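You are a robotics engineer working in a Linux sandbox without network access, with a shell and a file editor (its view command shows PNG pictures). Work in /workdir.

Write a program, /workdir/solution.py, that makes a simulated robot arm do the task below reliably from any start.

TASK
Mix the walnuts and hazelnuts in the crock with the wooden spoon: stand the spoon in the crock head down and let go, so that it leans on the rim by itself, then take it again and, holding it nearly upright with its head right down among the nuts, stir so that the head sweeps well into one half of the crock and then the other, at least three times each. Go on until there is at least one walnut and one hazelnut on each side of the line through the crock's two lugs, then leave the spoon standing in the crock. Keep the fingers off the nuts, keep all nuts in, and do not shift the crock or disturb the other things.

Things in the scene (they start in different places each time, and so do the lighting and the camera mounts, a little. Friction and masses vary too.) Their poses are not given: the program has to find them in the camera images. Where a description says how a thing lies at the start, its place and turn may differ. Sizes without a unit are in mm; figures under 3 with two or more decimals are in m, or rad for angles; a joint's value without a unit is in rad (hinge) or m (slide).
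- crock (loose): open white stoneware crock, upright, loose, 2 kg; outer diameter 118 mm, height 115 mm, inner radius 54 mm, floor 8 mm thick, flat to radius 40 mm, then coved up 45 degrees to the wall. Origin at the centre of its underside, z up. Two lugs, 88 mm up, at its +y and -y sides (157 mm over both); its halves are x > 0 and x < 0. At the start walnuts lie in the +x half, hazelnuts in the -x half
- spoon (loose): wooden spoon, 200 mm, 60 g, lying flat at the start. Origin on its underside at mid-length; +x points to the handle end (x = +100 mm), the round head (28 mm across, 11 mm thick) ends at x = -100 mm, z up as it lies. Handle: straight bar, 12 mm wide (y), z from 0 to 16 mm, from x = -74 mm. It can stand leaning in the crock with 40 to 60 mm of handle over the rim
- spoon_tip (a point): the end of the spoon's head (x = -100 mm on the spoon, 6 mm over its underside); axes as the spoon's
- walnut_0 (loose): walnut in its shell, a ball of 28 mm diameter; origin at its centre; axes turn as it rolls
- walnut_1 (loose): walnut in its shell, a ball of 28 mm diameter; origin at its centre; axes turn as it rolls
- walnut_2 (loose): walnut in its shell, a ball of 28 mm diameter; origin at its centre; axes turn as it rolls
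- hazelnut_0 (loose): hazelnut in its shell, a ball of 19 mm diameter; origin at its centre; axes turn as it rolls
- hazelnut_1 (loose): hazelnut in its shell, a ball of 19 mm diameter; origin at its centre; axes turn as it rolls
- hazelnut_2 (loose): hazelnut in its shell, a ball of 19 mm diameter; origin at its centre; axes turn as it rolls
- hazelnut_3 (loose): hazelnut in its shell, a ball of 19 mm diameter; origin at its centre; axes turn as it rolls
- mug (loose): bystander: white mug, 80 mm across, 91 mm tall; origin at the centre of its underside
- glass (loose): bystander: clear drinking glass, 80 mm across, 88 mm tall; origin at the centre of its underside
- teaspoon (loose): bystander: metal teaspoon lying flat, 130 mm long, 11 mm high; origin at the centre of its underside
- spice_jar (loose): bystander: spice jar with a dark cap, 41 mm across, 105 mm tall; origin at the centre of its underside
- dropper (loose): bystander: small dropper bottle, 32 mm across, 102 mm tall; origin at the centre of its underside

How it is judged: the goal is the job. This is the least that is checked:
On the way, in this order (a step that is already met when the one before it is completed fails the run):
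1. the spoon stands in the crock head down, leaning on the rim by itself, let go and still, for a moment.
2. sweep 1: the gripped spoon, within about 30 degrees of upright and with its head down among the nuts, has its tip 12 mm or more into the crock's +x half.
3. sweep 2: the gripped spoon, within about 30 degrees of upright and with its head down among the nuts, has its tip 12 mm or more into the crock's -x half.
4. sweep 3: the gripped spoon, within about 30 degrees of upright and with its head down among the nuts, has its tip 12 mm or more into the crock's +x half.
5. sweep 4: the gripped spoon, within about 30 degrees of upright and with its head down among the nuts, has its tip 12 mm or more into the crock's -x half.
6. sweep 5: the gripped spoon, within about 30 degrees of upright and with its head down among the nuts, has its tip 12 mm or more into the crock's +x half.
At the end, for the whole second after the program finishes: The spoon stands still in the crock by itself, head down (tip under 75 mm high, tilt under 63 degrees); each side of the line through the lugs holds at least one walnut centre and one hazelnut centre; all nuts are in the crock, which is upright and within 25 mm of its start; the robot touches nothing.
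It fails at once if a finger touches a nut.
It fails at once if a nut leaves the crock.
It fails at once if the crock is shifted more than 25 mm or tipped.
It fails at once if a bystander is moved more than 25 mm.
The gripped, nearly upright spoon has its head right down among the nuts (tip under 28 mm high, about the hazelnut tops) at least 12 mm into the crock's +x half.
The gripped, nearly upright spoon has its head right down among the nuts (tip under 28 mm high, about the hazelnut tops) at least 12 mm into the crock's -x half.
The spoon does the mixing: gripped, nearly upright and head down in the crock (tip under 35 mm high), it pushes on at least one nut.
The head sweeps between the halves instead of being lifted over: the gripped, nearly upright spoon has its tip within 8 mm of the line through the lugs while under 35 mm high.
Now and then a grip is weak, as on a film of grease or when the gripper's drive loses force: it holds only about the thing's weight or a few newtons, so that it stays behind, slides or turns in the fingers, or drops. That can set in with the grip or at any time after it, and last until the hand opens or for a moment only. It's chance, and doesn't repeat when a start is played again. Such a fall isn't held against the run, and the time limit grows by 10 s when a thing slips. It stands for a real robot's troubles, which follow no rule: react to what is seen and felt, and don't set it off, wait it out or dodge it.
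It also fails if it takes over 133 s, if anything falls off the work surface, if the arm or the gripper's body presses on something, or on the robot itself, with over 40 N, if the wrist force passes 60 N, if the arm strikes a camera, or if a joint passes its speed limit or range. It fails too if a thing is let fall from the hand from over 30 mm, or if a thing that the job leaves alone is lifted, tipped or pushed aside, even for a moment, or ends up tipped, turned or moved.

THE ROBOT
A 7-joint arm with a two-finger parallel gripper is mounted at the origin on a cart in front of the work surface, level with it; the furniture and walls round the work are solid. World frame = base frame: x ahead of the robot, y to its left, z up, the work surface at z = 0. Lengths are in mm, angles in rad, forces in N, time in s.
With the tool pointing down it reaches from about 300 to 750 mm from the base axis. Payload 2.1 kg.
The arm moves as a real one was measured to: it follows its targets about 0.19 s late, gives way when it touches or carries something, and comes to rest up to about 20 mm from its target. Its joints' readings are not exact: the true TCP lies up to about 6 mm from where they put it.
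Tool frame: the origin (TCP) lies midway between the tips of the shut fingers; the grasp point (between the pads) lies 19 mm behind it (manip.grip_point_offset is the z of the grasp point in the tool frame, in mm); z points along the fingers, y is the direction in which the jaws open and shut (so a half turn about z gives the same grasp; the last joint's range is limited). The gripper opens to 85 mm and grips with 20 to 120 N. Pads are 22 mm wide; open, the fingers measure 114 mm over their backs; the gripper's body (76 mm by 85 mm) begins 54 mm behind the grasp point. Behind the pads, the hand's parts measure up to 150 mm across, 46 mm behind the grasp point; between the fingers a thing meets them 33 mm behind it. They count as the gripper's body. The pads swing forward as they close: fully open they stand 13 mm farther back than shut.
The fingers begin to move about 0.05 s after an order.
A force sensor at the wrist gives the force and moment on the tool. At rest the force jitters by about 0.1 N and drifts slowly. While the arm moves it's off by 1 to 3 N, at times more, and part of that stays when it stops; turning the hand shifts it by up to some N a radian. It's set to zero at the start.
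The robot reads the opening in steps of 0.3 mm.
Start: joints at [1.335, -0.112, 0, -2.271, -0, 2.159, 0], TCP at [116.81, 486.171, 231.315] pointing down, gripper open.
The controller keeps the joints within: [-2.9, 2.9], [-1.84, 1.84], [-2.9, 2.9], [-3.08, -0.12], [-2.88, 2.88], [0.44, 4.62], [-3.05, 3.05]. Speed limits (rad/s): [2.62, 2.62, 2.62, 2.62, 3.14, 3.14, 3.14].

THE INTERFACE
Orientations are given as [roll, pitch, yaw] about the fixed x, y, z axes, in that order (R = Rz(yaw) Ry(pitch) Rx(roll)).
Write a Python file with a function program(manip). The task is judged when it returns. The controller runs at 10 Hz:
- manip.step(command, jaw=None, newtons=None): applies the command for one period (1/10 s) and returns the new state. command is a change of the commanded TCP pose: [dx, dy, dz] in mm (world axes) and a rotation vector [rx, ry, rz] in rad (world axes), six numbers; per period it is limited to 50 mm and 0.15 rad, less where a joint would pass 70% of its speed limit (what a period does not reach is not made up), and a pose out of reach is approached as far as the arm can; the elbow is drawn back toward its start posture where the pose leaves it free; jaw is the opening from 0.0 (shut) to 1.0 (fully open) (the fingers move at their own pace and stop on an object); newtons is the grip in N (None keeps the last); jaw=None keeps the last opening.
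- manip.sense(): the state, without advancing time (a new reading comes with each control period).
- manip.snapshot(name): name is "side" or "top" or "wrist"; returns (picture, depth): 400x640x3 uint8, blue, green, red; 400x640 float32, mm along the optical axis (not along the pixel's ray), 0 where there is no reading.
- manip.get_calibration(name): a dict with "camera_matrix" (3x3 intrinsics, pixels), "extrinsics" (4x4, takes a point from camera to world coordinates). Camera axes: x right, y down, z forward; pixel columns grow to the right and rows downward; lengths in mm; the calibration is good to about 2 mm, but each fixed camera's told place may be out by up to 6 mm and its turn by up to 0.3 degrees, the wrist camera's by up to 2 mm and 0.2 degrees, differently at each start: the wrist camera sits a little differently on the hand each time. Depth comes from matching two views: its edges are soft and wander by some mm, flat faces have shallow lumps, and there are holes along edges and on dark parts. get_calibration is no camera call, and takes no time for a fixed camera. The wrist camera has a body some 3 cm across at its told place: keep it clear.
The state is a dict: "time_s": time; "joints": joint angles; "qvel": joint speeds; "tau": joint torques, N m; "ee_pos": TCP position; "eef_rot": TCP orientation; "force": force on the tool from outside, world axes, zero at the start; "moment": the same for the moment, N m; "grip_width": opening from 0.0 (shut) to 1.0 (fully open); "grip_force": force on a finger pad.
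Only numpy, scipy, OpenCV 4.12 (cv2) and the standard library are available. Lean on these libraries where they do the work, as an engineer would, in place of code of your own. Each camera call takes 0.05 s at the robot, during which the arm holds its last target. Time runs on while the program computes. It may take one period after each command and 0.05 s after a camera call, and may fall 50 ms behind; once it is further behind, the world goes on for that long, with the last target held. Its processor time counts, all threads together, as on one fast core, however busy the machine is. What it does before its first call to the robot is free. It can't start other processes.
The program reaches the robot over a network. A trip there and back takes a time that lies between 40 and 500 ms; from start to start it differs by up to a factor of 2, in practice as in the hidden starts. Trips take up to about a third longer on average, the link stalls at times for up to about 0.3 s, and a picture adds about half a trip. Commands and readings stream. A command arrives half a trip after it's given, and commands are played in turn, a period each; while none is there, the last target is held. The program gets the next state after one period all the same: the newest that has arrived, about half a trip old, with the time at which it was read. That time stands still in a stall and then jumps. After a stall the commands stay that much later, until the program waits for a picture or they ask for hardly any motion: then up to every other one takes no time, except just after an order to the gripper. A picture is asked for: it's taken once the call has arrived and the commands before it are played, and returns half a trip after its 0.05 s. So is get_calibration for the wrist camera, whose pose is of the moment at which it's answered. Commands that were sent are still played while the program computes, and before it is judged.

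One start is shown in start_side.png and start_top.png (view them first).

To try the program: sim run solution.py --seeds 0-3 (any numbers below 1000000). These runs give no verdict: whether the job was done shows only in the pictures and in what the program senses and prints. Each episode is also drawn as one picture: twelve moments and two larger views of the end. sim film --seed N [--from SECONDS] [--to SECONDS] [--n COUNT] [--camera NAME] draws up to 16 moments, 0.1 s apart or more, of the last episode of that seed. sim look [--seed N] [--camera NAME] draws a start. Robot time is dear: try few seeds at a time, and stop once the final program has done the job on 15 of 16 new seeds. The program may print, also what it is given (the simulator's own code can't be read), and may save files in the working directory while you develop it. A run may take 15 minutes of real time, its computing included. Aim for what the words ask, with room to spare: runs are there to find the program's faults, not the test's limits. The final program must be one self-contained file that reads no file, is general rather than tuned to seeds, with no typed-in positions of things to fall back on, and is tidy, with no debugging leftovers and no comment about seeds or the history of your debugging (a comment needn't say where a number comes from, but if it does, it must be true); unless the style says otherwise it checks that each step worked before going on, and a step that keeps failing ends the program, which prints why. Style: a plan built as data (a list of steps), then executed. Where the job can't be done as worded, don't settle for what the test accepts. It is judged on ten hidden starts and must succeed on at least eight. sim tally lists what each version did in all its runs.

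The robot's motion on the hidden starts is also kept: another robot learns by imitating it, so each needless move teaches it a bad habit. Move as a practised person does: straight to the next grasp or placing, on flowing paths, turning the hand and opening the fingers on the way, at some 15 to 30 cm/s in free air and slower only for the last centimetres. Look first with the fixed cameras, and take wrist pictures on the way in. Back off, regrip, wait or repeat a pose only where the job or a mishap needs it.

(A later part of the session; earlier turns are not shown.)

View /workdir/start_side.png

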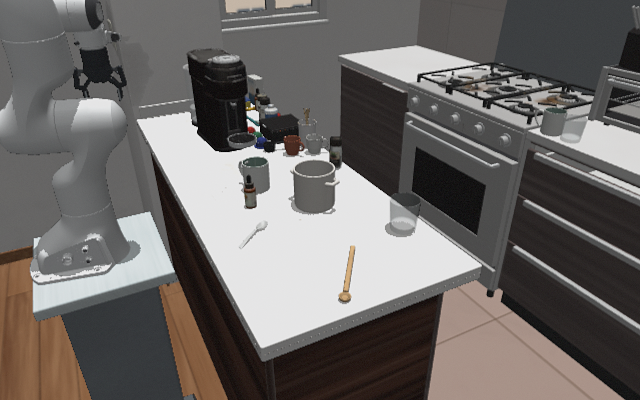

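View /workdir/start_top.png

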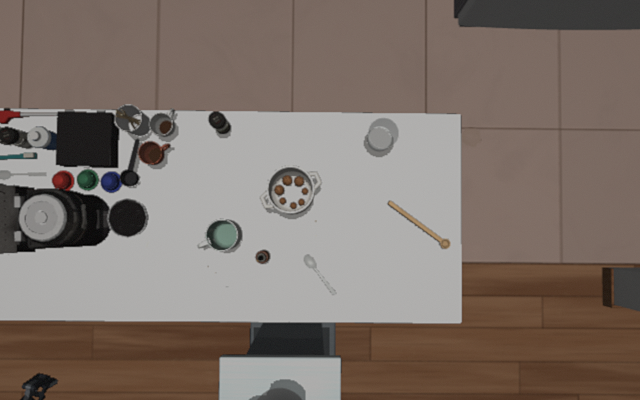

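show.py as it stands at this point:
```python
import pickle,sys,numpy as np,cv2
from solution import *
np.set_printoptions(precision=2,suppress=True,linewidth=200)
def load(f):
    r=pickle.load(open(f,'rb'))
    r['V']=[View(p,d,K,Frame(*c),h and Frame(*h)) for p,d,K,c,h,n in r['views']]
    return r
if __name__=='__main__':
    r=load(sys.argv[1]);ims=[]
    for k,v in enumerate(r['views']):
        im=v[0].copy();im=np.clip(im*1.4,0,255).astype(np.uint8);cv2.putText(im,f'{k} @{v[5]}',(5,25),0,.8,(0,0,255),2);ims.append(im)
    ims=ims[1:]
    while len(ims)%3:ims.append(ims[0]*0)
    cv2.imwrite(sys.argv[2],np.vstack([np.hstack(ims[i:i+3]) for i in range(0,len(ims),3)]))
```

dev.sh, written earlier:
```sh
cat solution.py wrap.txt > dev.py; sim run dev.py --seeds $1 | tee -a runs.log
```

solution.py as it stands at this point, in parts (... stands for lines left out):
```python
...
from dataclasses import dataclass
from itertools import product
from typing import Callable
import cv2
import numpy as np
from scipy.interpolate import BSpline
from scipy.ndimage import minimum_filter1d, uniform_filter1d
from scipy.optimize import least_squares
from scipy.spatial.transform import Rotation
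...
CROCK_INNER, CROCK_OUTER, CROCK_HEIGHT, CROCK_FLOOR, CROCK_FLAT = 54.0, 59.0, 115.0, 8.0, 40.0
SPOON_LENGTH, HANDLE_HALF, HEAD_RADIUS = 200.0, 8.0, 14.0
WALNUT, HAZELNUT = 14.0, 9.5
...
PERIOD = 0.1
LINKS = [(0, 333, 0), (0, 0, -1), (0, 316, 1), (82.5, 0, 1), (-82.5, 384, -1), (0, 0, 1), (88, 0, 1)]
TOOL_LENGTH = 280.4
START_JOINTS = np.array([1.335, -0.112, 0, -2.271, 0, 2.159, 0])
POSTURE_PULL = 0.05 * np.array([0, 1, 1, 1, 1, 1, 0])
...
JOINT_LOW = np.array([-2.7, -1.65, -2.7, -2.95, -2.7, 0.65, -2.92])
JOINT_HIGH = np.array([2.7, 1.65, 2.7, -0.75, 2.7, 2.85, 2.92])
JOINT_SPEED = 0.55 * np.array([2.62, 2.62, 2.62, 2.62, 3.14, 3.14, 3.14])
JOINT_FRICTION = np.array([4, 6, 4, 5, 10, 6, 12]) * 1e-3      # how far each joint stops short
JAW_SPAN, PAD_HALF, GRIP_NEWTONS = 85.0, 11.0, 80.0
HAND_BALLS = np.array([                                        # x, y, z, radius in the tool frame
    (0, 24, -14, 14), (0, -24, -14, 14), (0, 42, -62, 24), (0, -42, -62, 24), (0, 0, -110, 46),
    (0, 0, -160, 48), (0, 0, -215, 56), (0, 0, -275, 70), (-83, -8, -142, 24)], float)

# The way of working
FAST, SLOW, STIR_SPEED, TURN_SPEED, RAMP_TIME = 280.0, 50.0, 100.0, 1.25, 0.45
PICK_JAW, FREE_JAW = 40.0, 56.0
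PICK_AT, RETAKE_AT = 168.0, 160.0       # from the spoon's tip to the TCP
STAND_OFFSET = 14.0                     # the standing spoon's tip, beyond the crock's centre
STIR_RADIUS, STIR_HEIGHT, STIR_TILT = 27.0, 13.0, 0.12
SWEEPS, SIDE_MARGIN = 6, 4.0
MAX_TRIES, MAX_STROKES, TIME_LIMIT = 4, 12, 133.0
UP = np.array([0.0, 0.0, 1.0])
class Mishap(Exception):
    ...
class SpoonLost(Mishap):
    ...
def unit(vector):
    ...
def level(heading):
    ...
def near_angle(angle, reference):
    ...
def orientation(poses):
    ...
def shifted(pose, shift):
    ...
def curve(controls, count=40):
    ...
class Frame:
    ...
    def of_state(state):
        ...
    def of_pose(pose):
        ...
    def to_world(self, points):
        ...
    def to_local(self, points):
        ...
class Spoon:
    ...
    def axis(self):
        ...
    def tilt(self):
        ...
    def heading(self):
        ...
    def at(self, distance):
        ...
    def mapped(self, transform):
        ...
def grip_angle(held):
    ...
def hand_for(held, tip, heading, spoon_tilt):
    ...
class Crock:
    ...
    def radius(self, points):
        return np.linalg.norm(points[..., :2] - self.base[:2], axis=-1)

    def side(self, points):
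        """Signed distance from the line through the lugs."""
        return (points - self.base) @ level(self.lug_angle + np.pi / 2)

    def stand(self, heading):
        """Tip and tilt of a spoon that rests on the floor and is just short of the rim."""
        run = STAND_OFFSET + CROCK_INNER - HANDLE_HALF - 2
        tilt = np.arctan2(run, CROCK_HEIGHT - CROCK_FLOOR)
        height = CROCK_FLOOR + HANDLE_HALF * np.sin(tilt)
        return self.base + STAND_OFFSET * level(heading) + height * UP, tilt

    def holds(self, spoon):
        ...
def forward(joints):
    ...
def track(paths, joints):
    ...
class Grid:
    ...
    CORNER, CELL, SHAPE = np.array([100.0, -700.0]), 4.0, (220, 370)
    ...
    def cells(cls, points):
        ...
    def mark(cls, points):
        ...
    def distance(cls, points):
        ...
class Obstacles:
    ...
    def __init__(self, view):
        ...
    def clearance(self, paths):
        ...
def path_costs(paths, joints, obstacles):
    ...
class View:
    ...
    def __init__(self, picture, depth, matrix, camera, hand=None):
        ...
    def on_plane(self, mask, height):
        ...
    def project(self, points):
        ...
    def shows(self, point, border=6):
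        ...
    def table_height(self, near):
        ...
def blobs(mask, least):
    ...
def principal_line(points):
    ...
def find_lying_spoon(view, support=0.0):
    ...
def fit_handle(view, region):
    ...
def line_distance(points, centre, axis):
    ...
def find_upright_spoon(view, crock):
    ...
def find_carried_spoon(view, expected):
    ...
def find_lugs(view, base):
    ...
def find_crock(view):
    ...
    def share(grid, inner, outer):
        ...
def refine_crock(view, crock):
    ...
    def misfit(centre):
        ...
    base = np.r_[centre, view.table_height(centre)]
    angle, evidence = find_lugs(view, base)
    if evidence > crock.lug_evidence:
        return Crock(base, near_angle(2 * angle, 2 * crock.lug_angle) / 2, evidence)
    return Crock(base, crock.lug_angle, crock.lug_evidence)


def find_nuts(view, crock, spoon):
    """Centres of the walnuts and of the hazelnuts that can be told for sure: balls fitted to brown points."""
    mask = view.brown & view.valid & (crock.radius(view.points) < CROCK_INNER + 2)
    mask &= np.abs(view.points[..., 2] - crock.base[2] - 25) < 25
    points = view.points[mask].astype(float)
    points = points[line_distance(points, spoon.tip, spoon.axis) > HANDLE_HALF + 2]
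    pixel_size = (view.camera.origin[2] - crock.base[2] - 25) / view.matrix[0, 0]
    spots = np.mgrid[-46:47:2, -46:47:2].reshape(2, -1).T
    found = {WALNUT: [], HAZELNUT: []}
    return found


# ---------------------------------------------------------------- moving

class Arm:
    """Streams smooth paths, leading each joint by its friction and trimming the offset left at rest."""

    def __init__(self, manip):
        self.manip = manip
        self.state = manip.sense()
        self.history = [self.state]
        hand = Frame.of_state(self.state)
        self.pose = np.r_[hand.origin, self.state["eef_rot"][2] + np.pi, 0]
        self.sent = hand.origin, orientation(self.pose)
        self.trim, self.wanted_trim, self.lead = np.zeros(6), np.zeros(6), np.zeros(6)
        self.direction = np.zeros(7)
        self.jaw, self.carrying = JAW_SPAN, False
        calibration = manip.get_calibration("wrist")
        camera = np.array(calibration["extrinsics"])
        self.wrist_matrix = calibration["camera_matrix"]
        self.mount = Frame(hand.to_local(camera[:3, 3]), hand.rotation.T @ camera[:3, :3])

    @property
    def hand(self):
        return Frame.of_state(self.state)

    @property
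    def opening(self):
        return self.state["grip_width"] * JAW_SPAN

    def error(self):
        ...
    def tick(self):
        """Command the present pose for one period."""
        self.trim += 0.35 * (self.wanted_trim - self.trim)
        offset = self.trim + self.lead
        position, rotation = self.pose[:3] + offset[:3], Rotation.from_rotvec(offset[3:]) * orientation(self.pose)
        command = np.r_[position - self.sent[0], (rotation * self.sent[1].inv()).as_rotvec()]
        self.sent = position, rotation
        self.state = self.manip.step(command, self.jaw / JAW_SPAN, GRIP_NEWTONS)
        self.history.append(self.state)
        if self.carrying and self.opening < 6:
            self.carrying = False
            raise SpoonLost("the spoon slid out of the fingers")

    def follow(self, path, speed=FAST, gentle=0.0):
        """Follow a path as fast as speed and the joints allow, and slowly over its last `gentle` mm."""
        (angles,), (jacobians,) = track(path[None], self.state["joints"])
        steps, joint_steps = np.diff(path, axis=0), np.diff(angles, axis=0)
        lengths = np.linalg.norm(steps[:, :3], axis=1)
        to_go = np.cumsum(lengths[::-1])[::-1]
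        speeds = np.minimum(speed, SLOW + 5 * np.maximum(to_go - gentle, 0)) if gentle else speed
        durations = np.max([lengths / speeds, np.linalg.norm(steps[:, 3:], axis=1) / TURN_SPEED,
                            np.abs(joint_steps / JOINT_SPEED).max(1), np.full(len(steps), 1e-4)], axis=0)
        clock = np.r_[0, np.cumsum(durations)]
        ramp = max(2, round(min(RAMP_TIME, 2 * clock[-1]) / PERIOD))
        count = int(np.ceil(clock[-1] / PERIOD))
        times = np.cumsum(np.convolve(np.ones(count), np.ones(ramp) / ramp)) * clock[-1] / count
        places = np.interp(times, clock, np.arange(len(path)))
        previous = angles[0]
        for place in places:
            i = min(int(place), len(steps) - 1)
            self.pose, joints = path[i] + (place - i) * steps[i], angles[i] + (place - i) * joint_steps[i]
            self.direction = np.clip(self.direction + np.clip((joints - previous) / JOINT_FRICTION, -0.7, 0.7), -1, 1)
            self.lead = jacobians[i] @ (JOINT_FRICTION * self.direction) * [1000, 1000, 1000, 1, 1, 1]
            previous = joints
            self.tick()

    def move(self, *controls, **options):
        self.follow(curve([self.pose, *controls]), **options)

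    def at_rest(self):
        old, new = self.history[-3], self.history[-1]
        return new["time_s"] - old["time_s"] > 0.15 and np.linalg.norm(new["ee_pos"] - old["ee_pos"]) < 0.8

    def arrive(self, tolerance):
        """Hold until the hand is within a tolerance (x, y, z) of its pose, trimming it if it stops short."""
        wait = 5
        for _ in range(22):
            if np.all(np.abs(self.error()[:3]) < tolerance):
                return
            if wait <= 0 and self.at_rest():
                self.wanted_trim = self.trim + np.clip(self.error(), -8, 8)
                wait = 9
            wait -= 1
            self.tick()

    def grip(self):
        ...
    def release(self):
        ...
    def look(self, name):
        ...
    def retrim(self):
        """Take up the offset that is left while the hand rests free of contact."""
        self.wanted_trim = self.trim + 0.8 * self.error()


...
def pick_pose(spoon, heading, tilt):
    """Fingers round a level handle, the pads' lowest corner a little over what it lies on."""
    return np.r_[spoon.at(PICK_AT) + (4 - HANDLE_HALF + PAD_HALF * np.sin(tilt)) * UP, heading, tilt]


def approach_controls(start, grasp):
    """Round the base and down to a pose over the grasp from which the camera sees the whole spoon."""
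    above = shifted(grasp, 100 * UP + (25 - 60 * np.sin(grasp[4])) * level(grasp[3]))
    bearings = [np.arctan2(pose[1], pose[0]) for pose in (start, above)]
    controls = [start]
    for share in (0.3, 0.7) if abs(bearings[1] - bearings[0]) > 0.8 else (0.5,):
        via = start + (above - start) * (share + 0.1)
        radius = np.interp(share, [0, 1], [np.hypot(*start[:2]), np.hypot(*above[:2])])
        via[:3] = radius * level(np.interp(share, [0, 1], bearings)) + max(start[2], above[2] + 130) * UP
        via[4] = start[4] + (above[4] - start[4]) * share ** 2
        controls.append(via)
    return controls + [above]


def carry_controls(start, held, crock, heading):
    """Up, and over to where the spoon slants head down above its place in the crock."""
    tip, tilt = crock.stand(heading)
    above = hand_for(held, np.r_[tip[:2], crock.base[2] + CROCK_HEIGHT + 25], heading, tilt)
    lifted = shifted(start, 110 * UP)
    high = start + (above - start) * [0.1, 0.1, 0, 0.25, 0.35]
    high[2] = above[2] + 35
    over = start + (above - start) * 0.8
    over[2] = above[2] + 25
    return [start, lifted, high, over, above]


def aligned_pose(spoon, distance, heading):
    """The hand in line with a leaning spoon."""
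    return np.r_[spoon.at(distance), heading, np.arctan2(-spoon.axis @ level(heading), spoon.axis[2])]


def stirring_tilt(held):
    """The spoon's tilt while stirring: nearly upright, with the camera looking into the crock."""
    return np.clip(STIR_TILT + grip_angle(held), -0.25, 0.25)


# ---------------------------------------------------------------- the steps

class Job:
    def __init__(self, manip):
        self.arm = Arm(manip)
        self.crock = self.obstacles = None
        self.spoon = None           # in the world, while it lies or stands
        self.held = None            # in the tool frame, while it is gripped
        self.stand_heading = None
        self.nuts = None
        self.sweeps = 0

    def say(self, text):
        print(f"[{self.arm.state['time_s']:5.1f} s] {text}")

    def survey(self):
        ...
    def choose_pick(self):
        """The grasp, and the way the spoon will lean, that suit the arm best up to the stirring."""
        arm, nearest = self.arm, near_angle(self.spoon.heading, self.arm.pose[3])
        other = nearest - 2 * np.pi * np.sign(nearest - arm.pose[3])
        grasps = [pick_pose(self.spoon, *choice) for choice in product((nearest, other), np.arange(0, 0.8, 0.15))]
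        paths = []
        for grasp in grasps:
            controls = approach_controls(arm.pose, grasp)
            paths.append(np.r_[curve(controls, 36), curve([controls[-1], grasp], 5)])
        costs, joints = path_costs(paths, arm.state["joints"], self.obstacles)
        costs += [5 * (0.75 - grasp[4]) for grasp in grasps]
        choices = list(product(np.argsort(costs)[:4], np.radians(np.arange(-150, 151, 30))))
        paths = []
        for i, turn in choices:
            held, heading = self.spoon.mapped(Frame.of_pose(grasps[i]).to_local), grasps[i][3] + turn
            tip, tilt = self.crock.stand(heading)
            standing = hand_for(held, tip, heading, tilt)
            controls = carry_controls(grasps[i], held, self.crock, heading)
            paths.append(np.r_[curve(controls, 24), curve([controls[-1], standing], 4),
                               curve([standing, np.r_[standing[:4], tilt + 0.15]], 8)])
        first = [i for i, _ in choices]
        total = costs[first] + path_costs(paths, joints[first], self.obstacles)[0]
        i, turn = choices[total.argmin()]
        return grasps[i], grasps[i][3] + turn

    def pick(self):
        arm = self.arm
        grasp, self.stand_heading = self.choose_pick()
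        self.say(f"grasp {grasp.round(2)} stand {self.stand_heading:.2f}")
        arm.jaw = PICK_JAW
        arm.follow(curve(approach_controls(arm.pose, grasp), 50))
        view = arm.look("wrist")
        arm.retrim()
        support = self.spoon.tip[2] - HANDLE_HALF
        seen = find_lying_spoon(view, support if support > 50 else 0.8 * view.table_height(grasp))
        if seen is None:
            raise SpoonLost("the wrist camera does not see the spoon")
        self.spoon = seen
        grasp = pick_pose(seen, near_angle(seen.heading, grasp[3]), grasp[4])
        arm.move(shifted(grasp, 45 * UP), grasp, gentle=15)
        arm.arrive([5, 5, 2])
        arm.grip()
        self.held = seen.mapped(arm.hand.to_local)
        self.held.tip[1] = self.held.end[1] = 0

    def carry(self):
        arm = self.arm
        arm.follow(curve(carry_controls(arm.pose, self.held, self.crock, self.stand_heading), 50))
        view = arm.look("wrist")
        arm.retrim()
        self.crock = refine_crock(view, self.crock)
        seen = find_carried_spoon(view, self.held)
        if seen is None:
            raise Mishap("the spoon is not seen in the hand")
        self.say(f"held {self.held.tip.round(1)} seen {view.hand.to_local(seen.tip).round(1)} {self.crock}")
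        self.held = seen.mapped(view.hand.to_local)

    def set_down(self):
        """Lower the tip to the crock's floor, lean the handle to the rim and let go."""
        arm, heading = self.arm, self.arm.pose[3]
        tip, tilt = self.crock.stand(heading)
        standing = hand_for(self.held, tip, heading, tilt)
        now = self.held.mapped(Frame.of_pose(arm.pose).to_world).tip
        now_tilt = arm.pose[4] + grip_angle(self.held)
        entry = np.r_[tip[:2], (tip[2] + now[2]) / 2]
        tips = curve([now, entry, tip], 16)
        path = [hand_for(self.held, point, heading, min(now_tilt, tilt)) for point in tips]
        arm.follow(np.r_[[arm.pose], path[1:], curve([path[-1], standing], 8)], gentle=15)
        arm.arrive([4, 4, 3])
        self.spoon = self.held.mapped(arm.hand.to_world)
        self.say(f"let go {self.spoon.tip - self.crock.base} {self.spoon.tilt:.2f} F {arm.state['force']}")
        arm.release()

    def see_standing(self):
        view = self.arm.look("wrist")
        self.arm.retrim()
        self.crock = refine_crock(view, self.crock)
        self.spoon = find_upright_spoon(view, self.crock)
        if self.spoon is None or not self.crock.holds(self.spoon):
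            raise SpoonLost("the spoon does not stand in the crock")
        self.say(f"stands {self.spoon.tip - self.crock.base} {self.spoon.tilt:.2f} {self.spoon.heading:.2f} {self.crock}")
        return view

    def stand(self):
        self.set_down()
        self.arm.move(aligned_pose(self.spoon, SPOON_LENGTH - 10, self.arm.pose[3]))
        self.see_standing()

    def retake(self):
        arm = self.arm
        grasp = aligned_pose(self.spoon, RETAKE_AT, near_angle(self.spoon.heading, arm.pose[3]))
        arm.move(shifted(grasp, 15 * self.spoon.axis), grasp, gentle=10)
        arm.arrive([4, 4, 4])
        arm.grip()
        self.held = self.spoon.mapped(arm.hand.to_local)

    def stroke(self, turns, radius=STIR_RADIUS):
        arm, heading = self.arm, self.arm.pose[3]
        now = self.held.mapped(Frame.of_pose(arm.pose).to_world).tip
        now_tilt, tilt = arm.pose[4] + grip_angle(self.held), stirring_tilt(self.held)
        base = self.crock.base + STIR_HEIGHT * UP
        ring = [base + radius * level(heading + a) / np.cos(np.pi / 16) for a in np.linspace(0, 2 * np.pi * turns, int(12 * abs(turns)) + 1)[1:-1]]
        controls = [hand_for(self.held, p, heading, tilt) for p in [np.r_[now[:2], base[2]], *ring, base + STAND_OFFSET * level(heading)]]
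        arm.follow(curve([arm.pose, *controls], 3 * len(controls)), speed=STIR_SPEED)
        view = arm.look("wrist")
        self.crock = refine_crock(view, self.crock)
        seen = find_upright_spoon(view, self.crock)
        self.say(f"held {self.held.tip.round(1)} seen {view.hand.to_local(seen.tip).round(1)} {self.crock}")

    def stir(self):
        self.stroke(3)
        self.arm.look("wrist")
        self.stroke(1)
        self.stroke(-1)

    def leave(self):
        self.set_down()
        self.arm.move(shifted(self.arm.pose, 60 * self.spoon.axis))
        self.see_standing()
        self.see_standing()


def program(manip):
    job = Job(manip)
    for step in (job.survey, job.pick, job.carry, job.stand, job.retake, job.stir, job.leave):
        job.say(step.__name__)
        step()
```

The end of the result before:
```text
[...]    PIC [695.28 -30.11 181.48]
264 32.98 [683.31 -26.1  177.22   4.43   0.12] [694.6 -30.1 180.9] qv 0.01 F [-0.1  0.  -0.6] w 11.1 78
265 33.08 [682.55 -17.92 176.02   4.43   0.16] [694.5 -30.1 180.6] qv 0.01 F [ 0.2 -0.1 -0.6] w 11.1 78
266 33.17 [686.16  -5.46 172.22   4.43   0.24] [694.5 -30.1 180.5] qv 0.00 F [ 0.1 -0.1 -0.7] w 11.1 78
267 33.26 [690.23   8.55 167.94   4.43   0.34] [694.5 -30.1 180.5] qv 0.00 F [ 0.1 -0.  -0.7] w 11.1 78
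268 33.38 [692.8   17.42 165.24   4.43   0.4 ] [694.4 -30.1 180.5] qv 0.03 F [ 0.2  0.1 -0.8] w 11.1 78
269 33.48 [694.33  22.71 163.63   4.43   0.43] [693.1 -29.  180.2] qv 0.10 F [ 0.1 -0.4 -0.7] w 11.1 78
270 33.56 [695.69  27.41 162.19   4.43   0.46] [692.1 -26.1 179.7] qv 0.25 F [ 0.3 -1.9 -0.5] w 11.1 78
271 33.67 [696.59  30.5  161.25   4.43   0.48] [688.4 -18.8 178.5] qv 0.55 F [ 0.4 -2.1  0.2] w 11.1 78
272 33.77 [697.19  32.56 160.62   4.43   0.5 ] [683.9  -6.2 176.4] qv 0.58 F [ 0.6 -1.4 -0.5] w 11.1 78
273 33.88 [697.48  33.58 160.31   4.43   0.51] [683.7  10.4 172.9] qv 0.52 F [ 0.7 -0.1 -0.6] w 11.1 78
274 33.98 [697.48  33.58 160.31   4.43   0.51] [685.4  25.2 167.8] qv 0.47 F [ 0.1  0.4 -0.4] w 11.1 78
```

```bash
cd /workdir; cat > tip.py <<'E'
from show import *
for f,held,base,a,b in (('d/r_220602379.pkl',[8.2,-1.5,161.8],[686.8,-31.5,1.4],160,218),('d/r_220597286.pkl',[0,3.4,158.5],[551,10,1.5],165,224)):
    r=pickle.load(open(f,'rb'))
    for i in range(a,b,2):
        c,j,s,p=r['steps'][i];t=Frame.of_state(s).to_world(np.array(held))-base;tr=Frame.of_pose(r['steps'][i-6][3]).to_world(np.array(held))-base
        print(i,t.round(0),'r %.0f'%np.hypot(*t[:2]),tr.round(0),s['force'].round(1))
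E
python3 tip.py
```

```text
160 [  1. -30.  15.] r 30 [ -1. -27.  10.] [-0.7 -0.  -1. ]
162 [  7. -30.  14.] r 30 [ -1. -28.   9.] [-1.2  0.4 -0.1]
164 [ 15. -33.  14.] r 36 [ -1. -29.   8.] [-0.2  0.  -1.1]
166 [ 16. -37.  14.] r 40 [ -1. -29.  10.] [-0.4 -0.3 -1.5]
168 [ 15. -38.  17.] r 41 [  0. -28.  13.] [ 0.1 -0.1 -1. ]
170 [ 14. -39.  22.] r 42 [  6. -28.  18.] [ 0.1 -2.  -0.1]
172 [ 18. -23.  21.] r 29 [ 23. -18.  18.] [-0.  -0.6 -0.7]
174 [17.  1. 21.] r 17 [29.  0. 18.] [-4.2 -1.3  2.8]
176 [16. 15. 23.] r 21 [20. 17. 18.] [-1.1 -2.9  1.9]
178 [ 8. 18. 24.] r 20 [ 2. 25. 18.] [-0.2 -0.5 -0. ]
180 [-4. 15. 22.] r 16 [-16.  18.  18.] [ 0.   1.4 -1.2]
182 [-12.  -4.  22.] r 13 [-24.   1.  18.] [ 0.6  0.4 -0.4]
184 [-15. -23.  22.] r 28 [-19. -18.  18.] [ 0.4  0.8 -0.9]
186 [ -5. -27.  23.] r 27 [ -3. -28.  18.] [-1.3  0.6  0.2]
188 [ 10. -23.  22.] r 25 [ 16. -24.  18.] [-0.3 -0.4 -0.6]
190 [21. -8. 19.] r 23 [28. -9. 18.] [-0.2 -1.  -0.8]
192 [21.  7. 18.] r 22 [26. 10. 18.] [-2.  -3.7  0.4]
194 [14. 10. 19.] r 17 [11. 23. 18.] [-0.9 -3.6 -0.6]
196 [ 1. 12. 20.] r 12 [-8. 22. 18.] [-0.2  0.1 -0.8]
198 [-11.   3.  22.] r 12 [-22.   9.  18.] [-0.5  0.9 -0.7]
200 [-13. -14.  23.] r 20 [-23. -10.  18.] [0.7 1.5 0.3]
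202 [-11. -26.  23.] r 28 [-11. -25.  18.] [0.7 2.5 0.6]
204 [ -3. -28.  25.] r 28 [  8. -28.  18.] [-3.5  0.9  1.4]
206 [  7. -13.  23.] r 15 [ 24. -17.  18.] [-3.2  0.8  2.2]
208 [10.  4. 21.] r 11 [28.  2. 18.] [-4.7 -4.1  2.8]
210 [ 7.  8. 22.] r 11 [19. 19. 18.] [-3.7 -3.8  2.2]
212 [ 0. 16. 23.] r 16 [ 0. 25. 18.] [-0.   0.  -0.5]
214 [-6. 13. 21.] r 14 [-17.  16.  18.] [ 0.2  0.9 -1.5]
216 [-16.  -9.  22.] r 18 [-24.  -1.  18.] [ 0.2 -1.1 -0.7]
165 [-9. 43. 10.] r 43 [-16.  40.  11.] [-2.4 -0.3  0.6]
167 [-3. 43.  9.] r 43 [-17.  40.   9.] [-1.6 -0.6  0.8]
169 [-1. 44. 10.] r 44 [-18.  41.   6.] [-2.8  0.1  0.7]
171 [-1. 44. 11.] r 44 [-18.  41.   5.] [-2.4  1.3  0.7]
173 [-7. 43. 15.] r 44 [-18.  39.   7.] [-2.8  3.9 -0. ]
175 [-19.  23.  18.] r 29 [-18.  30.  12.] [-3.2  1.8 -0.4]
177 [-16.  -3.  18.] r 16 [-23.  11.  12.] [ 0.2  5.4 -0.4]
179 [ -5. -10.  19.] r 11 [-20.  -8.  12.] [-2.4  2.4 -0.3]
181 [  8. -12.  16.] r 14 [ -5. -20.  12.] [-3.8  2.  -0.7]
183 [14. -1. 13.] r 14 [ 14. -20.  12.] [-5.3  1.2 -0. ]
185 [17. 18. 12.] r 25 [27. -6. 12.] [-5.  -1.2  0.1]
187 [11. 24. 10.] r 27 [28. 13. 12.] [-3.6 -0.1 -1.1]
189 [ 2. 30. 11.] r 30 [16. 28. 12.] [-2.6  1.6 -1. ]
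191 [-10.  22.  14.] r 24 [-3. 30. 12.] [-2.4  2.8 -0.5]
193 [-17.   1.  16.] r 17 [-19.  19.  12.] [-3.2  1.3 -0.1]
195 [-13. -13.  18.] r 18 [-23.   1.  12.] [-2.3  3.6  0.9]
197 [ -2. -16.  18.] r 17 [-14. -16.  12.] [-4.9  4.1  1.8]
199 [12. -7. 16.] r 14 [  5. -22.  12.] [-2.9  1.6 -0.3]
201 [13.  8. 11.] r 15 [ 22. -14.  12.] [-6.3 -0.3 -0.4]
203 [10. 26. 10.] r 27 [30.  4. 12.] [-5.6  0.3  0.6]
205 [10. 36. 12.] r 38 [23. 22. 12.] [-2.   2.4 -0.2]
207 [-3. 30. 14.] r 31 [ 6. 31. 12.] [-2.1  2.3 -0.2]
209 [-14.  10.  15.] r 17 [-13.  26.  12.] [-1.9  2.2 -0.3]
211 [-14. -10.  16.] r 17 [-23.  10.  12.] [-1.3  2.8  1.6]
213 [ -4. -17.  19.] r 18 [-20.  -9.  12.] [-2.7  2.8  0.6]
215 [  9. -16.  17.] r 19 [ -5. -21.  12.] [-3.8  1.7  0.1]
217 [17. -2. 13.] r 17 [ 15. -19.  12.] [-5.5 -0.2 -1.1]
219 [12. 17. 10.] r 20 [28. -5. 12.] [-7.6 -1.   0.1]
221 [11. 32. 11.] r 34 [28. 14. 12.] [-1.7  2.4 -0.4]
223 [ 8. 30. 14.] r 31 [15. 28. 12.] [-2.9  2.4 -0.8]
```

```bash
cd /workdir; cat > edit1.py <<'E'
s=open('solution.py').read()
a=s.index('def find_nuts');b=s.index('# ---------------------------------------------------------------- moving')
s=s[:a]+'''def find_nuts(view, crock, spoon):
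    """The nuts that can be told for sure, as (radius, centre): balls tried all over the crock's floor."""
    spots = np.mgrid[-45:46:1.5, -45:46:1.5].reshape(2, -1).T
    toward = unit(view.camera.origin - crock.base)
    across = unit(np.cross(toward, [1, 0, 0]))
    reach, angle = 0.88 * np.sqrt((np.arange(40)[:, None] + 0.5) / 40), 2.4 * np.arange(40)[:, None]
    cap = reach * (np.cos(angle) * across + np.sin(angle) * np.cross(toward, across)) + np.sqrt(1 - reach ** 2) * toward
    trials = []
    for radius in (WALNUT, HAZELNUT):
        places = spots[np.linalg.norm(spots, axis=1) <= CROCK_INNER - radius + 1]
        on_cove = np.linalg.norm(places, axis=1) - CROCK_FLAT + radius * np.sqrt(2)
        centres = crock.base + np.c_[places, CROCK_FLOOR + np.maximum(radius, on_cove)]
        surface = centres[:, None] + radius * cap
        pixels = np.clip(np.round(view.project(surface)).astype(int), 0, np.array(view.depth.shape[::-1]) - 1)
        pixels = pixels[..., 1], pixels[..., 0]
        seen, valid, brown = view.points[pixels], view.valid[pixels], view.brown[pixels]
        nearer = (seen - surface) @ toward
        covered = valid & ((nearer > 12) | (line_distance(seen, spoon.tip, spoon.axis) < HANDLE_HALF + 2))
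        hit = valid & brown & ~covered & (np.abs(nearer) < 4.5)
        miss = ~covered & (~brown | (valid & (np.abs(nearer) >= 4.5)))
        scores = hit.mean(1) - 2 * miss.mean(1) - 0.03 * (np.abs(nearer) * hit).mean(1)
        trials += [(scores[i], radius, centres[i]) for i in np.flatnonzero(scores > 0.3)]
    nuts = []
    for score, radius, centre in sorted(trials, key=lambda trial: -trial[0]):
        if all(np.linalg.norm(centre - other) > radius + size - 4 for size, other, _ in nuts):
            nuts.append((radius, centre, score))
    return nuts


'''+s[b:]
open('solution.py','w').write(s)
E
python3 edit1.py; cat > nuts.py <<'E'
from show import *
import time
ims=[]
for f in sys.argv[1:]:
    r=load(f);c=find_crock(r['V'][0])
    for k,v in enumerate(r['V']):
        if k<2 or v.hand is None: continue
        c=refine_crock(v,c)
        if k<3: continue
        sp=find_upright_spoon(v,c)
        if sp is None or not c.holds(sp):continue
        t=time.process_time();n=find_nuts(v,c,sp);t=time.process_time()-t
        im=r['views'][k][0];u0=np.clip(v.project(c.base+20*UP).astype(int)-65,0,[510,270])
        im=im[u0[1]:u0[1]+130,u0[0]:u0[0]+130];im=cv2.resize(np.clip(im*(170/np.percentile(im,90)),0,255).astype(np.uint8),None,fx=2.4,fy=2.4)
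        P=lambda p:tuple(((v.project(p)-u0+.5)*2.4).astype(int).tolist())
        for x in n:
            cv2.circle(im,P(x[1]),int(2.4*x[0]*302.8/v.camera.to_local(x[1])[2]),(0,0,255) if x[0]>10 else (0,255,0),1)
            cv2.putText(im,'%.0f'%(x[2]*100 if len(x)>2 else c.side(x[1])),P(x[1]),0,.45,(255,255,255),1)
        cv2.line(im,P(c.base+20*UP+54*level(c.lug_angle)),P(c.base+20*UP-54*level(c.lug_angle)),(255,0,0))
        cv2.putText(im,f'{f[-8:-4]} {k}',(3,14),0,.5,(0,255,255),1)
        ims.append(im)
print(t)
while len(ims)%6:ims.append(ims[0]*0)
cv2.imwrite('m.png',np.vstack([np.hstack(ims[i:i+6]) for i in range(0,len(ims),6)]))
E
python3 nuts.py d/r_*
```

View /workdir/m.png

```text
0.0347230439999997
```

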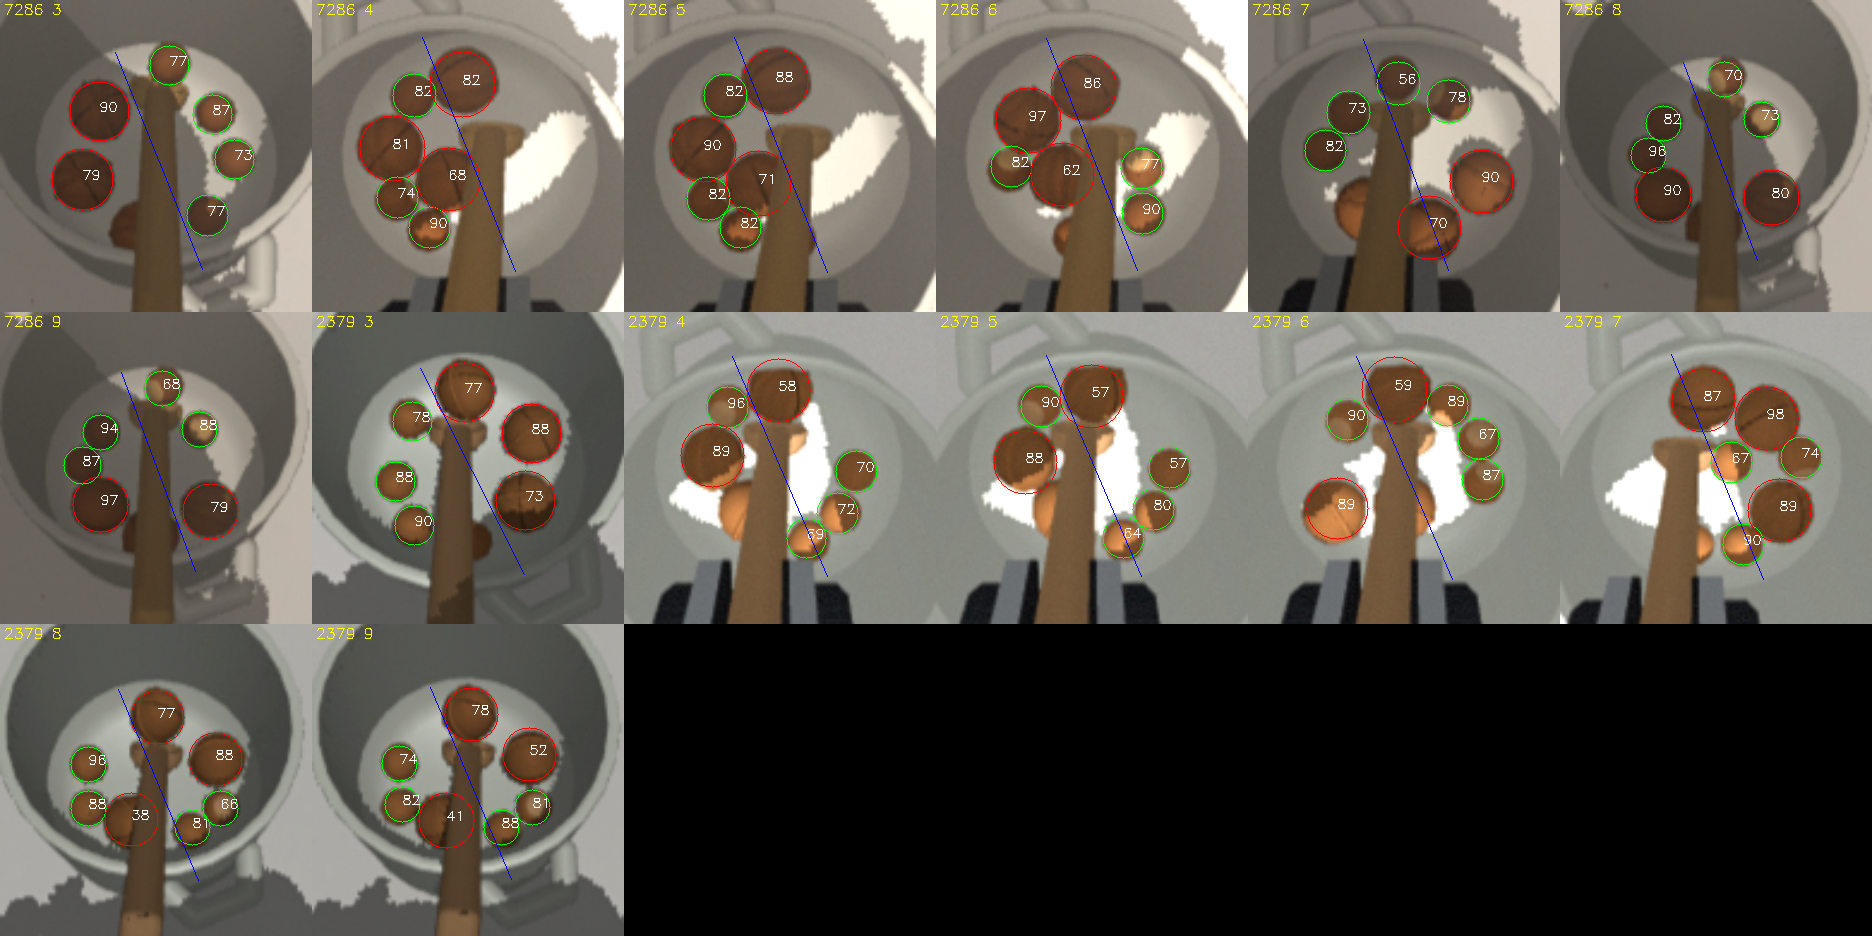

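```bash
cd /workdir; cat > edit2.py <<'E'
s=open('solution.py').read()
def rep(a,b):
    global s
    assert s.count(a)==1,(a,s.count(a))
    s=s.replace(a,b)
def block(a,b,new):
    global s
    i=s.index(a);j=s.index(b,i) if b else len(s)
    s=s[:i]+new+s[j:]
rep('''    for score, radius, centre in sorted(trials, key=lambda trial: -trial[0]):
        if all(np.linalg.norm(centre - other) > radius + size - 4 for size, other, _ in nuts):
            nuts.append((radius, centre, score))
    return nuts
''','''    for _, radius, centre in sorted(trials, key=lambda trial: -trial[0]):
        if all(np.linalg.norm(centre - other) > radius + size - 4 for size, other in nuts):
            nuts.append((radius, centre))
    return nuts


def mixing_margin(nuts, crock):
    """How far from the lugs' line each side has a nut of each kind; not positive if one is missing."""
    return min(max([0] + [side * crock.side(centre) for radius, centre in nuts if radius == kind])
               for kind in (WALNUT, HAZELNUT) for side in (-1, 1))
''')
block('FAST, SLOW','UP = ','''FAST, SLOW, TURN_SPEED, RAMP_TIME = 280.0, 50.0, 1.25, 0.45
PICK_JAW, FREE_JAW = 40.0, 56.0
PICK_AT, RETAKE_AT = 168.0, 160.0       # from the spoon's tip to the TCP
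FIRST_STAND, LAST_STAND = 14.0, 25.0    # from the crock's centre to the standing spoon's tip
STIR_RADIUS, STIR_HEIGHT, STIR_TILT, STIR_SPEED, STIR_FORCE = 27.0, 13.0, 0.16, 75.0, 6.0
SWEEPS, SWEEP_REACH, SWEEP_HEIGHT = 6, 17.0, 23.0
MIXED_MARGIN, FINAL_MARGIN = 6.0, 3.0   # from the lugs' line, before and after the spoon is let go
SLIP_LIMIT = 9.0
MAX_FAILURES, TIME_LIMIT = 4, 128.0
''')
rep('def stand(self, heading):','def stand(self, heading, offset):')
rep('run = STAND_OFFSET +','run = offset +')
rep('self.base + STAND_OFFSET * level(heading) + height','self.base + offset * level(heading) + height')
rep('''    tip, tilt = crock.stand(heading)
    above = hand_for(held, np.r_[tip[:2], crock.base[2] + CROCK_HEIGHT + 25], heading, tilt)''','''    tip, tilt = crock.stand(heading, FIRST_STAND)
    above = hand_for(held, np.r_[tip[:2], crock.base[2] + CROCK_HEIGHT + 38], heading, tilt)''')
rep('high[2] = above[2] + 35','high[2] = above[2] + 25')
rep('over[2] = above[2] + 25','over[2] = above[2] + 15')
rep('''    controls = [start]
    for share''','''    height = max(start[2], above[2] + min(130, 0.6 * np.linalg.norm((above - start)[:2])))
    controls = [start]
    for share''')
rep('max(start[2], above[2] + 130) * UP','height * UP')
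rep('(4 - HANDLE_HALF + PAD_HALF','(3 - HANDLE_HALF + PAD_HALF')
# arm
rep('''        self.direction = np.zeros(7)
''','''        self.direction, self.nudge = np.zeros(7), np.zeros(3)
''')
rep('''        position, rotation = self.pose[:3] + offset[:3], Rotation.from_rotvec(offset[3:]) * orientation(self.pose)
''','''        position = self.pose[:3] + offset[:3] + self.nudge
        rotation = Rotation.from_rotvec(offset[3:]) * orientation(self.pose)
''')
rep('''    def follow(self, path, speed=FAST, gentle=0.0):
        """Follow a path as fast as speed and the joints allow, and slowly over its last `gentle` mm."""''','''    def follow(self, path, speed=FAST, gentle=0.0, steer=None):
        """Follow a path as fast as speed and the joints allow, and slowly over its last `gentle` mm.

        steer(place on the path) may give a shift of the hand for each period.
        """''')
rep('''            previous = joints
''','''            self.nudge = steer(place) if steer else 0.7 * self.nudge
            previous = joints
''')
rep('np.clip((joints - previous) / JOINT_FRICTION, -0.7, 0.7)','np.clip(2 * (joints - previous) / JOINT_FRICTION, -1, 1)')
block('    def at_rest','    def grip(','''    def arrive(self, tolerance, push=True):
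        """Hold until the hand is within a tolerance (x, y, z) of its pose, pushing on if it stops short."""
        wait = 5
        for _ in range(25):
            if np.all(np.abs(self.error()[:3]) < tolerance):
                return True
            old, new = self.history[-3], self.history[-1]
            if wait <= 0 and np.linalg.norm(new["ee_pos"] - old["ee_pos"]) < 9 * (new["time_s"] - old["time_s"]):
                if not push:
                    break
                self.wanted_trim = self.trim + np.clip(self.error(), -8, 8)
                wait = 9
            wait -= 1
            self.tick()
        return False

''')
rep('''        self.tick()
        self.tick()
        picture''','''        for _ in range(4):      # the arm lags its commands: let it come to rest
            self.tick()
        picture''')
rep('self.trim + 0.8 * self.error()','self.trim + 0.7 * self.error()')
block('def stirring_tilt','# ---------------------------------------------------------------- the steps','''def stirring_path(start, held, crock, heading, turns):
    """Hand poses that raise the spoon while its tip circles the crock, and the tip's bearing at each.

    The tip ends toward heading, where it is to stand.
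    """
    tip = held.mapped(Frame.of_pose(start).to_world).tip - crock.base
    first = near_angle(np.arctan2(tip[1], tip[0]), heading - 2 * np.pi * turns)
    bearings = np.linspace(first, heading, 24 * abs(turns) + 1)
    blend = np.clip(np.abs(bearings - first) / 2.2, 0, 1)
    blend = blend * blend * (3 - 2 * blend)
    begin = np.array([np.hypot(*tip[:2]), tip[2], start[3], start[4] + grip_angle(held)])
    steady = np.array([STIR_RADIUS, STIR_HEIGHT, heading, np.clip(STIR_TILT + grip_angle(held), -0.25, 0.25)])
    values = begin + blend[:, None] * (steady - begin)
    return np.array([hand_for(held, crock.base + radius * level(bearing) + height * UP, *angles)
                     for bearing, (radius, height, *angles) in zip(bearings, values)]), bearings


class Circling:
    """Learns, by bearing, the shift of the hand that keeps the tip on its circle despite the soft wrist."""

    def __init__(self):
        self.weights = np.zeros((5, 2))         # harmonics of the outward and the upward shift
        self.weights[0, 0] = 5.0

    @staticmethod
    def harmonics(bearing):
        return np.array([1, np.cos(bearing), np.sin(bearing), np.cos(2 * bearing), np.sin(2 * bearing)])

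    def learn(self, tip, force):
        """Take in where the tip is, from the crock's base; a hard push makes the circle give way."""
        error = np.clip([STIR_RADIUS - np.hypot(*tip[:2]), STIR_HEIGHT - tip[2]], -8, 8)
        if force > STIR_FORCE:
            error = np.array([-2, 1]) * min(force - STIR_FORCE, 4)
        self.weights += 0.035 * np.outer(self.harmonics(np.arctan2(tip[1], tip[0])), error)

    def shift(self, bearing):
        outward, upward = np.clip(self.harmonics(bearing) @ self.weights, [-6, -9], [13, 6])
        return outward * level(bearing) + upward * UP


''')
rep('''        self.nuts = None
        self.sweeps = 0
''','''        self.circling = Circling()
        self.sweeps = []            # the half of the crock that each sweep went into
        self.margin = 0.0
        self.way_round = 1
''')
rep('print(f"[{self.arm.state[\'time_s\']:5.1f} s] {text}")','print(f"[{self.arm.time:5.1f} s] {text}")')
rep('''    @property
    def opening(self):''','''    @property
    def time(self):
        return self.state["time_s"]

    @property
    def opening(self):''')
rep('tip, tilt = self.crock.stand(heading)\n            standing','tip, tilt = self.crock.stand(heading, FIRST_STAND)\n            standing')
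block('    def pick(self)',None,'''    def pick(self):
        arm = self.arm
        grasp, self.stand_heading = self.choose_pick()
        self.say(f"DBG grasp {grasp.round(2)} stand {self.stand_heading:.2f}")
        arm.jaw = PICK_JAW
        arm.follow(curve(approach_controls(arm.pose, grasp), 50))
        view = arm.look("wrist")
        arm.retrim()
        on_rim = self.spoon.tip[2] > CROCK_HEIGHT / 2
        seen = find_lying_spoon(view, self.crock.base[2] + CROCK_HEIGHT if on_rim else view.table_height(grasp))
        if seen is None or seen.axis @ self.spoon.axis < 0.8:
            raise SpoonLost("the wrist camera does not see the spoon as expected")
        grasp = pick_pose(seen, near_angle(seen.heading, grasp[3]), grasp[4])
        if self.obstacles.clearance(grasp[None, None])[0] < -12 and not on_rim:
            raise SpoonLost("there is no room for the hand at the spoon's handle")
        arm.move(shifted(grasp, 45 * UP), grasp, gentle=15)
        if not arm.arrive([6, 6, 2.5]) and np.abs(arm.error()[:3]).max() > 6:
            raise SpoonLost("the hand did not get to the handle")
        self.grip(seen)

    def grip(self, spoon):
        """Take hold of a spoon; the fingers centre its handle and line it up."""
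        self.arm.grip()
        self.held = spoon.mapped(self.arm.hand.to_local)
        self.held.tip[1] = self.held.end[1] = 0
        self.say(f"DBG grip {self.arm.opening:.1f} {self.arm.state['grip_force']:.0f} N err {self.arm.error()}")

    def carry(self):
        arm = self.arm
        arm.follow(curve(carry_controls(arm.pose, self.held, self.crock, self.stand_heading), 50))
        view = arm.look("wrist")
        arm.retrim()
        self.crock = refine_crock(view, self.crock)
        self.update_hold(view, find_carried_spoon(view, self.held))

    def update_hold(self, view, seen):
        """Go on with the spoon as it is seen to lie in the hand; tell whether it has slipped."""
        if seen is None:
            raise Mishap("the spoon is not seen in the hand")
        before, self.held = self.held, seen.mapped(view.hand.to_local)
        slip = np.linalg.norm(self.held.tip - before.tip)
        self.say(f"DBG held {before.tip} seen {self.held.tip} {self.crock.base} gf {self.arm.state['grip_force']:.0f}")
        if slip > SLIP_LIMIT:
            self.say(f"the spoon's tip has moved {slip:.0f} mm in the hand")
        return slip > SLIP_LIMIT

    def set_down(self, offset):
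        """Lower the tip to the crock's floor, lean the handle to the rim and let go."""
        arm, heading = self.arm, self.arm.pose[3]
        tip, tilt = self.crock.stand(heading, offset)
        now = self.held.mapped(Frame.of_pose(arm.pose).to_world).tip
        now_tilt = arm.pose[4] + grip_angle(self.held)
        controls = [hand_for(self.held, tip, heading, lean) for lean in np.linspace(min(now_tilt, tilt), tilt, 3)]
        if now[2] > CROCK_HEIGHT / 2:
            controls = [shifted(controls[0], share * (now[2] - tip[2]) * UP) for share in (1, 0.5)] + controls
        arm.move(*controls, gentle=12)
        arm.arrive([5, 5, 4], push=False)
        self.spoon = self.held.mapped(arm.hand.to_world)
        self.say(f"DBG let go {self.spoon.tip - self.crock.base} {self.spoon.tilt:.2f} F {arm.state['force']}")
        if not self.crock.holds(self.spoon):
            raise Mishap("the spoon's head did not get down into the crock")
        arm.release()

    def see_standing(self):
        view = self.arm.look("wrist")
        self.arm.retrim()
        self.crock = refine_crock(view, self.crock)
        self.spoon = find_upright_spoon(view, self.crock)
        if self.spoon is None or not self.crock.holds(self.spoon):
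            raise SpoonLost("the spoon does not stand in the crock")
        self.say(f"DBG stands {self.spoon.tip - self.crock.base} {self.spoon.tilt:.2f} {self.spoon.heading:.2f} {self.crock}")
        return view

    def stand(self):
        self.set_down(FIRST_STAND)
        self.arm.move(aligned_pose(self.spoon, SPOON_LENGTH - 10, self.arm.pose[3]))
        self.see_standing()

    def retake(self):
        arm = self.arm
        heading = near_angle(2 * self.spoon.heading, 2 * arm.pose[3]) / 2
        if abs(heading - arm.pose[3]) > 0.6 or abs(arm.hand.to_local(self.spoon.end)[1]) > 35:
            return "line up"
        grasp = aligned_pose(self.spoon, RETAKE_AT, heading)
        arm.move(shifted(grasp, 15 * self.spoon.axis), grasp, gentle=10)
        if not arm.arrive([5, 5, 5]) and np.abs(arm.error()[:3]).max() > 10:
            raise SpoonLost("the hand did not get to the handle")
        self.grip(self.spoon)
        self.margin = 0.0

    def stroke(self, turns):
        """Stir so many turns, then look: count the sweeps if the grip has held, and find the nuts."""
        arm, held = self.arm, self.held
        path, bearings = stirring_path(arm.pose, held, self.crock, self.stand_heading, self.way_round * turns)
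        self.way_round *= -1
        first, rest_force = len(arm.history), arm.state["force"]

        def steer(place):
            if place > 15:
                self.circling.learn(arm.hand.to_world(held.tip) - self.crock.base,
                                    np.linalg.norm(arm.state["force"] - rest_force))
            fade = np.clip(min(place / 8, (len(path) - 1 - place) / 4), 0, 1)
            return fade * self.circling.shift(np.interp(place, np.arange(len(path)), bearings))

        arm.follow(path, speed=np.where(np.arange(1, len(path)) < 8, 1.6 * STIR_SPEED, STIR_SPEED), steer=steer)
        view = arm.look("wrist")
        self.crock = refine_crock(view, self.crock)
        seen = find_upright_spoon(view, self.crock)
        if self.update_hold(view, seen):
            raise Mishap("the grip did not hold")
        tr = []
        for state in arm.history[first:]:
            spoon = self.held.mapped(Frame.of_state(state).to_world)
            side = self.crock.side(spoon.tip)
            tr.append([self.crock.radius(spoon.tip), spoon.tip[2] - self.crock.base[2], np.linalg.norm(state["force"] - rest_force)])
            if abs(side) > SWEEP_REACH and spoon.tip[2] - self.crock.base[2] < SWEEP_HEIGHT and spoon.tilt < 0.4:
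                if not self.sweeps or self.sweeps[-1] * side < 0:
                    self.sweeps.append(np.sign(side))
        self.say(f"DBG r z F {np.percentile(tr[12:], [5, 50, 95, 100], axis=0).T.round(0).tolist()} {self.circling.weights[0]}")
        self.margin = mixing_margin(find_nuts(view, self.crock, seen), self.crock)
        self.say(f"{len(self.sweeps)} sweeps so far, nuts mixed by {self.margin:.0f} mm")

    def stir(self):
        if len(self.sweeps) < SWEEPS:
            self.stroke((SWEEPS - len(self.sweeps)) // 2 + 1)
        if len(self.sweeps) < SWEEPS:
            self.stroke(2)
        if len(self.sweeps) < SWEEPS:
            raise Mishap("the head does not sweep far enough into both halves")

    def mix(self):
        while self.margin < MIXED_MARGIN:
            if self.arm.time > TIME_LIMIT - 10:
                self.say("no time is left for more stirring")
                break
            self.stroke(1)

    def leave(self):
        self.set_down(LAST_STAND)
        self.arm.move(shifted(self.arm.pose, 60 * self.spoon.axis))
        view = self.see_standing()
        self.margin = mixing_margin(find_nuts(view, self.crock, self.spoon), self.crock)
        if self.margin < FINAL_MARGIN:
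            raise Mishap("the nuts are no longer seen to be mixed")
        self.say(f"the spoon stands in the crock, nuts mixed by {self.margin:.0f} mm")

    def search(self):
        """Open the hand and look for the spoon: from here, from over the crock, from beside the table."""
        arm = self.arm
        arm.release()
        heading = arm.pose[3]
        over = np.r_[self.crock.base - 40 * level(self.stand_heading) + 270 * UP, self.stand_heading, 0.1]
        aside = np.r_[380 * level(0.5) + 330 * UP, np.clip(heading, 1.5, 5.5), 0]
        here = np.r_[arm.pose[:2], max(arm.pose[2], 110), arm.pose[3:]]
        for pose in (here, over, aside):
            if np.any(pose != arm.pose):
                arm.move(np.r_[arm.pose[:2], max(arm.pose[2], pose[2]), arm.pose[3:]], pose)
            for camera in ("wrist", "top", "side"):
                view = arm.look(camera)
                if camera == "wrist":
                    self.spoon = find_upright_spoon(view, self.crock)
                    if self.spoon is not None and self.crock.holds(self.spoon):
                        return "retake"
                self.spoon = find_lying_spoon(view) or find_lying_spoon(view, CROCK_HEIGHT)
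                if self.spoon is not None:
                    return "pick"
        raise Mishap("no camera sees the spoon")

    def line_up(self):
        """Bring the hand behind the handle of a spoon that leans another way than planned."""
        arm = self.arm
        nearest = near_angle(2 * self.spoon.heading, 2 * arm.pose[3]) / 2
        paths = []
        for half_turns in (-2, -1, 0, 1, 2):
            behind = aligned_pose(self.spoon, SPOON_LENGTH + 20, nearest + half_turns * np.pi)
            lifted = [np.r_[pose[:2], max(pose[2], 250), pose[3:]] for pose in (arm.pose, behind)]
            paths.append(curve([arm.pose, *lifted, behind], 60))
        costs = path_costs(paths, arm.state["joints"], self.obstacles)[0]
        arm.follow(paths[np.argmin(costs + [2 * (path[-1, 4] < 0) for path in paths])])
        self.see_standing()


# ---------------------------------------------------------------- the plan

@dataclass(frozen=True)
class Step:
    name: str
    action: Callable            # raises Mishap if it did not work; may return the name of the next step
    then: str | None
    on_mishap: str


PLAN = [
    Step("survey", Job.survey, then="pick", on_mishap="survey"),
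    Step("pick", Job.pick, then="carry", on_mishap="search"),
    Step("carry", Job.carry, then="stand", on_mishap="stand"),
    Step("stand", Job.stand, then="retake", on_mishap="stand"),
    Step("retake", Job.retake, then="stir", on_mishap="search"),
    Step("stir", Job.stir, then="mix", on_mishap="stand"),
    Step("mix", Job.mix, then="leave", on_mishap="stand"),
    Step("leave", Job.leave, then=None, on_mishap="retake"),
    # Only after a mishap. A lost spoon leads to the search from any step.
    Step("search", Job.search, then="pick", on_mishap="search"),
    Step("line up", Job.line_up, then="retake", on_mishap="search"),
]


def program(manip):
    job, steps = Job(manip), {step.name: step for step in PLAN}
    failures = dict.fromkeys(steps, 0)
    name = PLAN[0].name
    while name:
        step = steps[name]
        if job.arm.time > TIME_LIMIT:
            return job.say(f"stopped before '{name}': out of time")
        job.say(name)
        try:
            name = step.action(job) or step.then
        except Mishap as mishap:
            job.say(f"'{name}' failed: {mishap}")
            failures[name] += 1
            if failures[name] >= MAX_FAILURES:
                return job.say(f"stopped: '{name}' keeps failing")
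            name = "search" if isinstance(mishap, SpoonLost) else step.on_mishap
    return job.say("done")
''')
open('solution.py','w').write(s)
w=open('wrap.txt').read()
w=w.replace("    try: _program(M())","    rec['side0'] = manip.snapshot('side')[0]\n    try: _program(M())").replace("    name = f'd/r_","    rec['side1'] = manip.snapshot('side')[0]\n    name = f'd/r_")
open('wrap.txt','w').write(w)
E
python3 edit2.py; bash dev.sh 2-5
```

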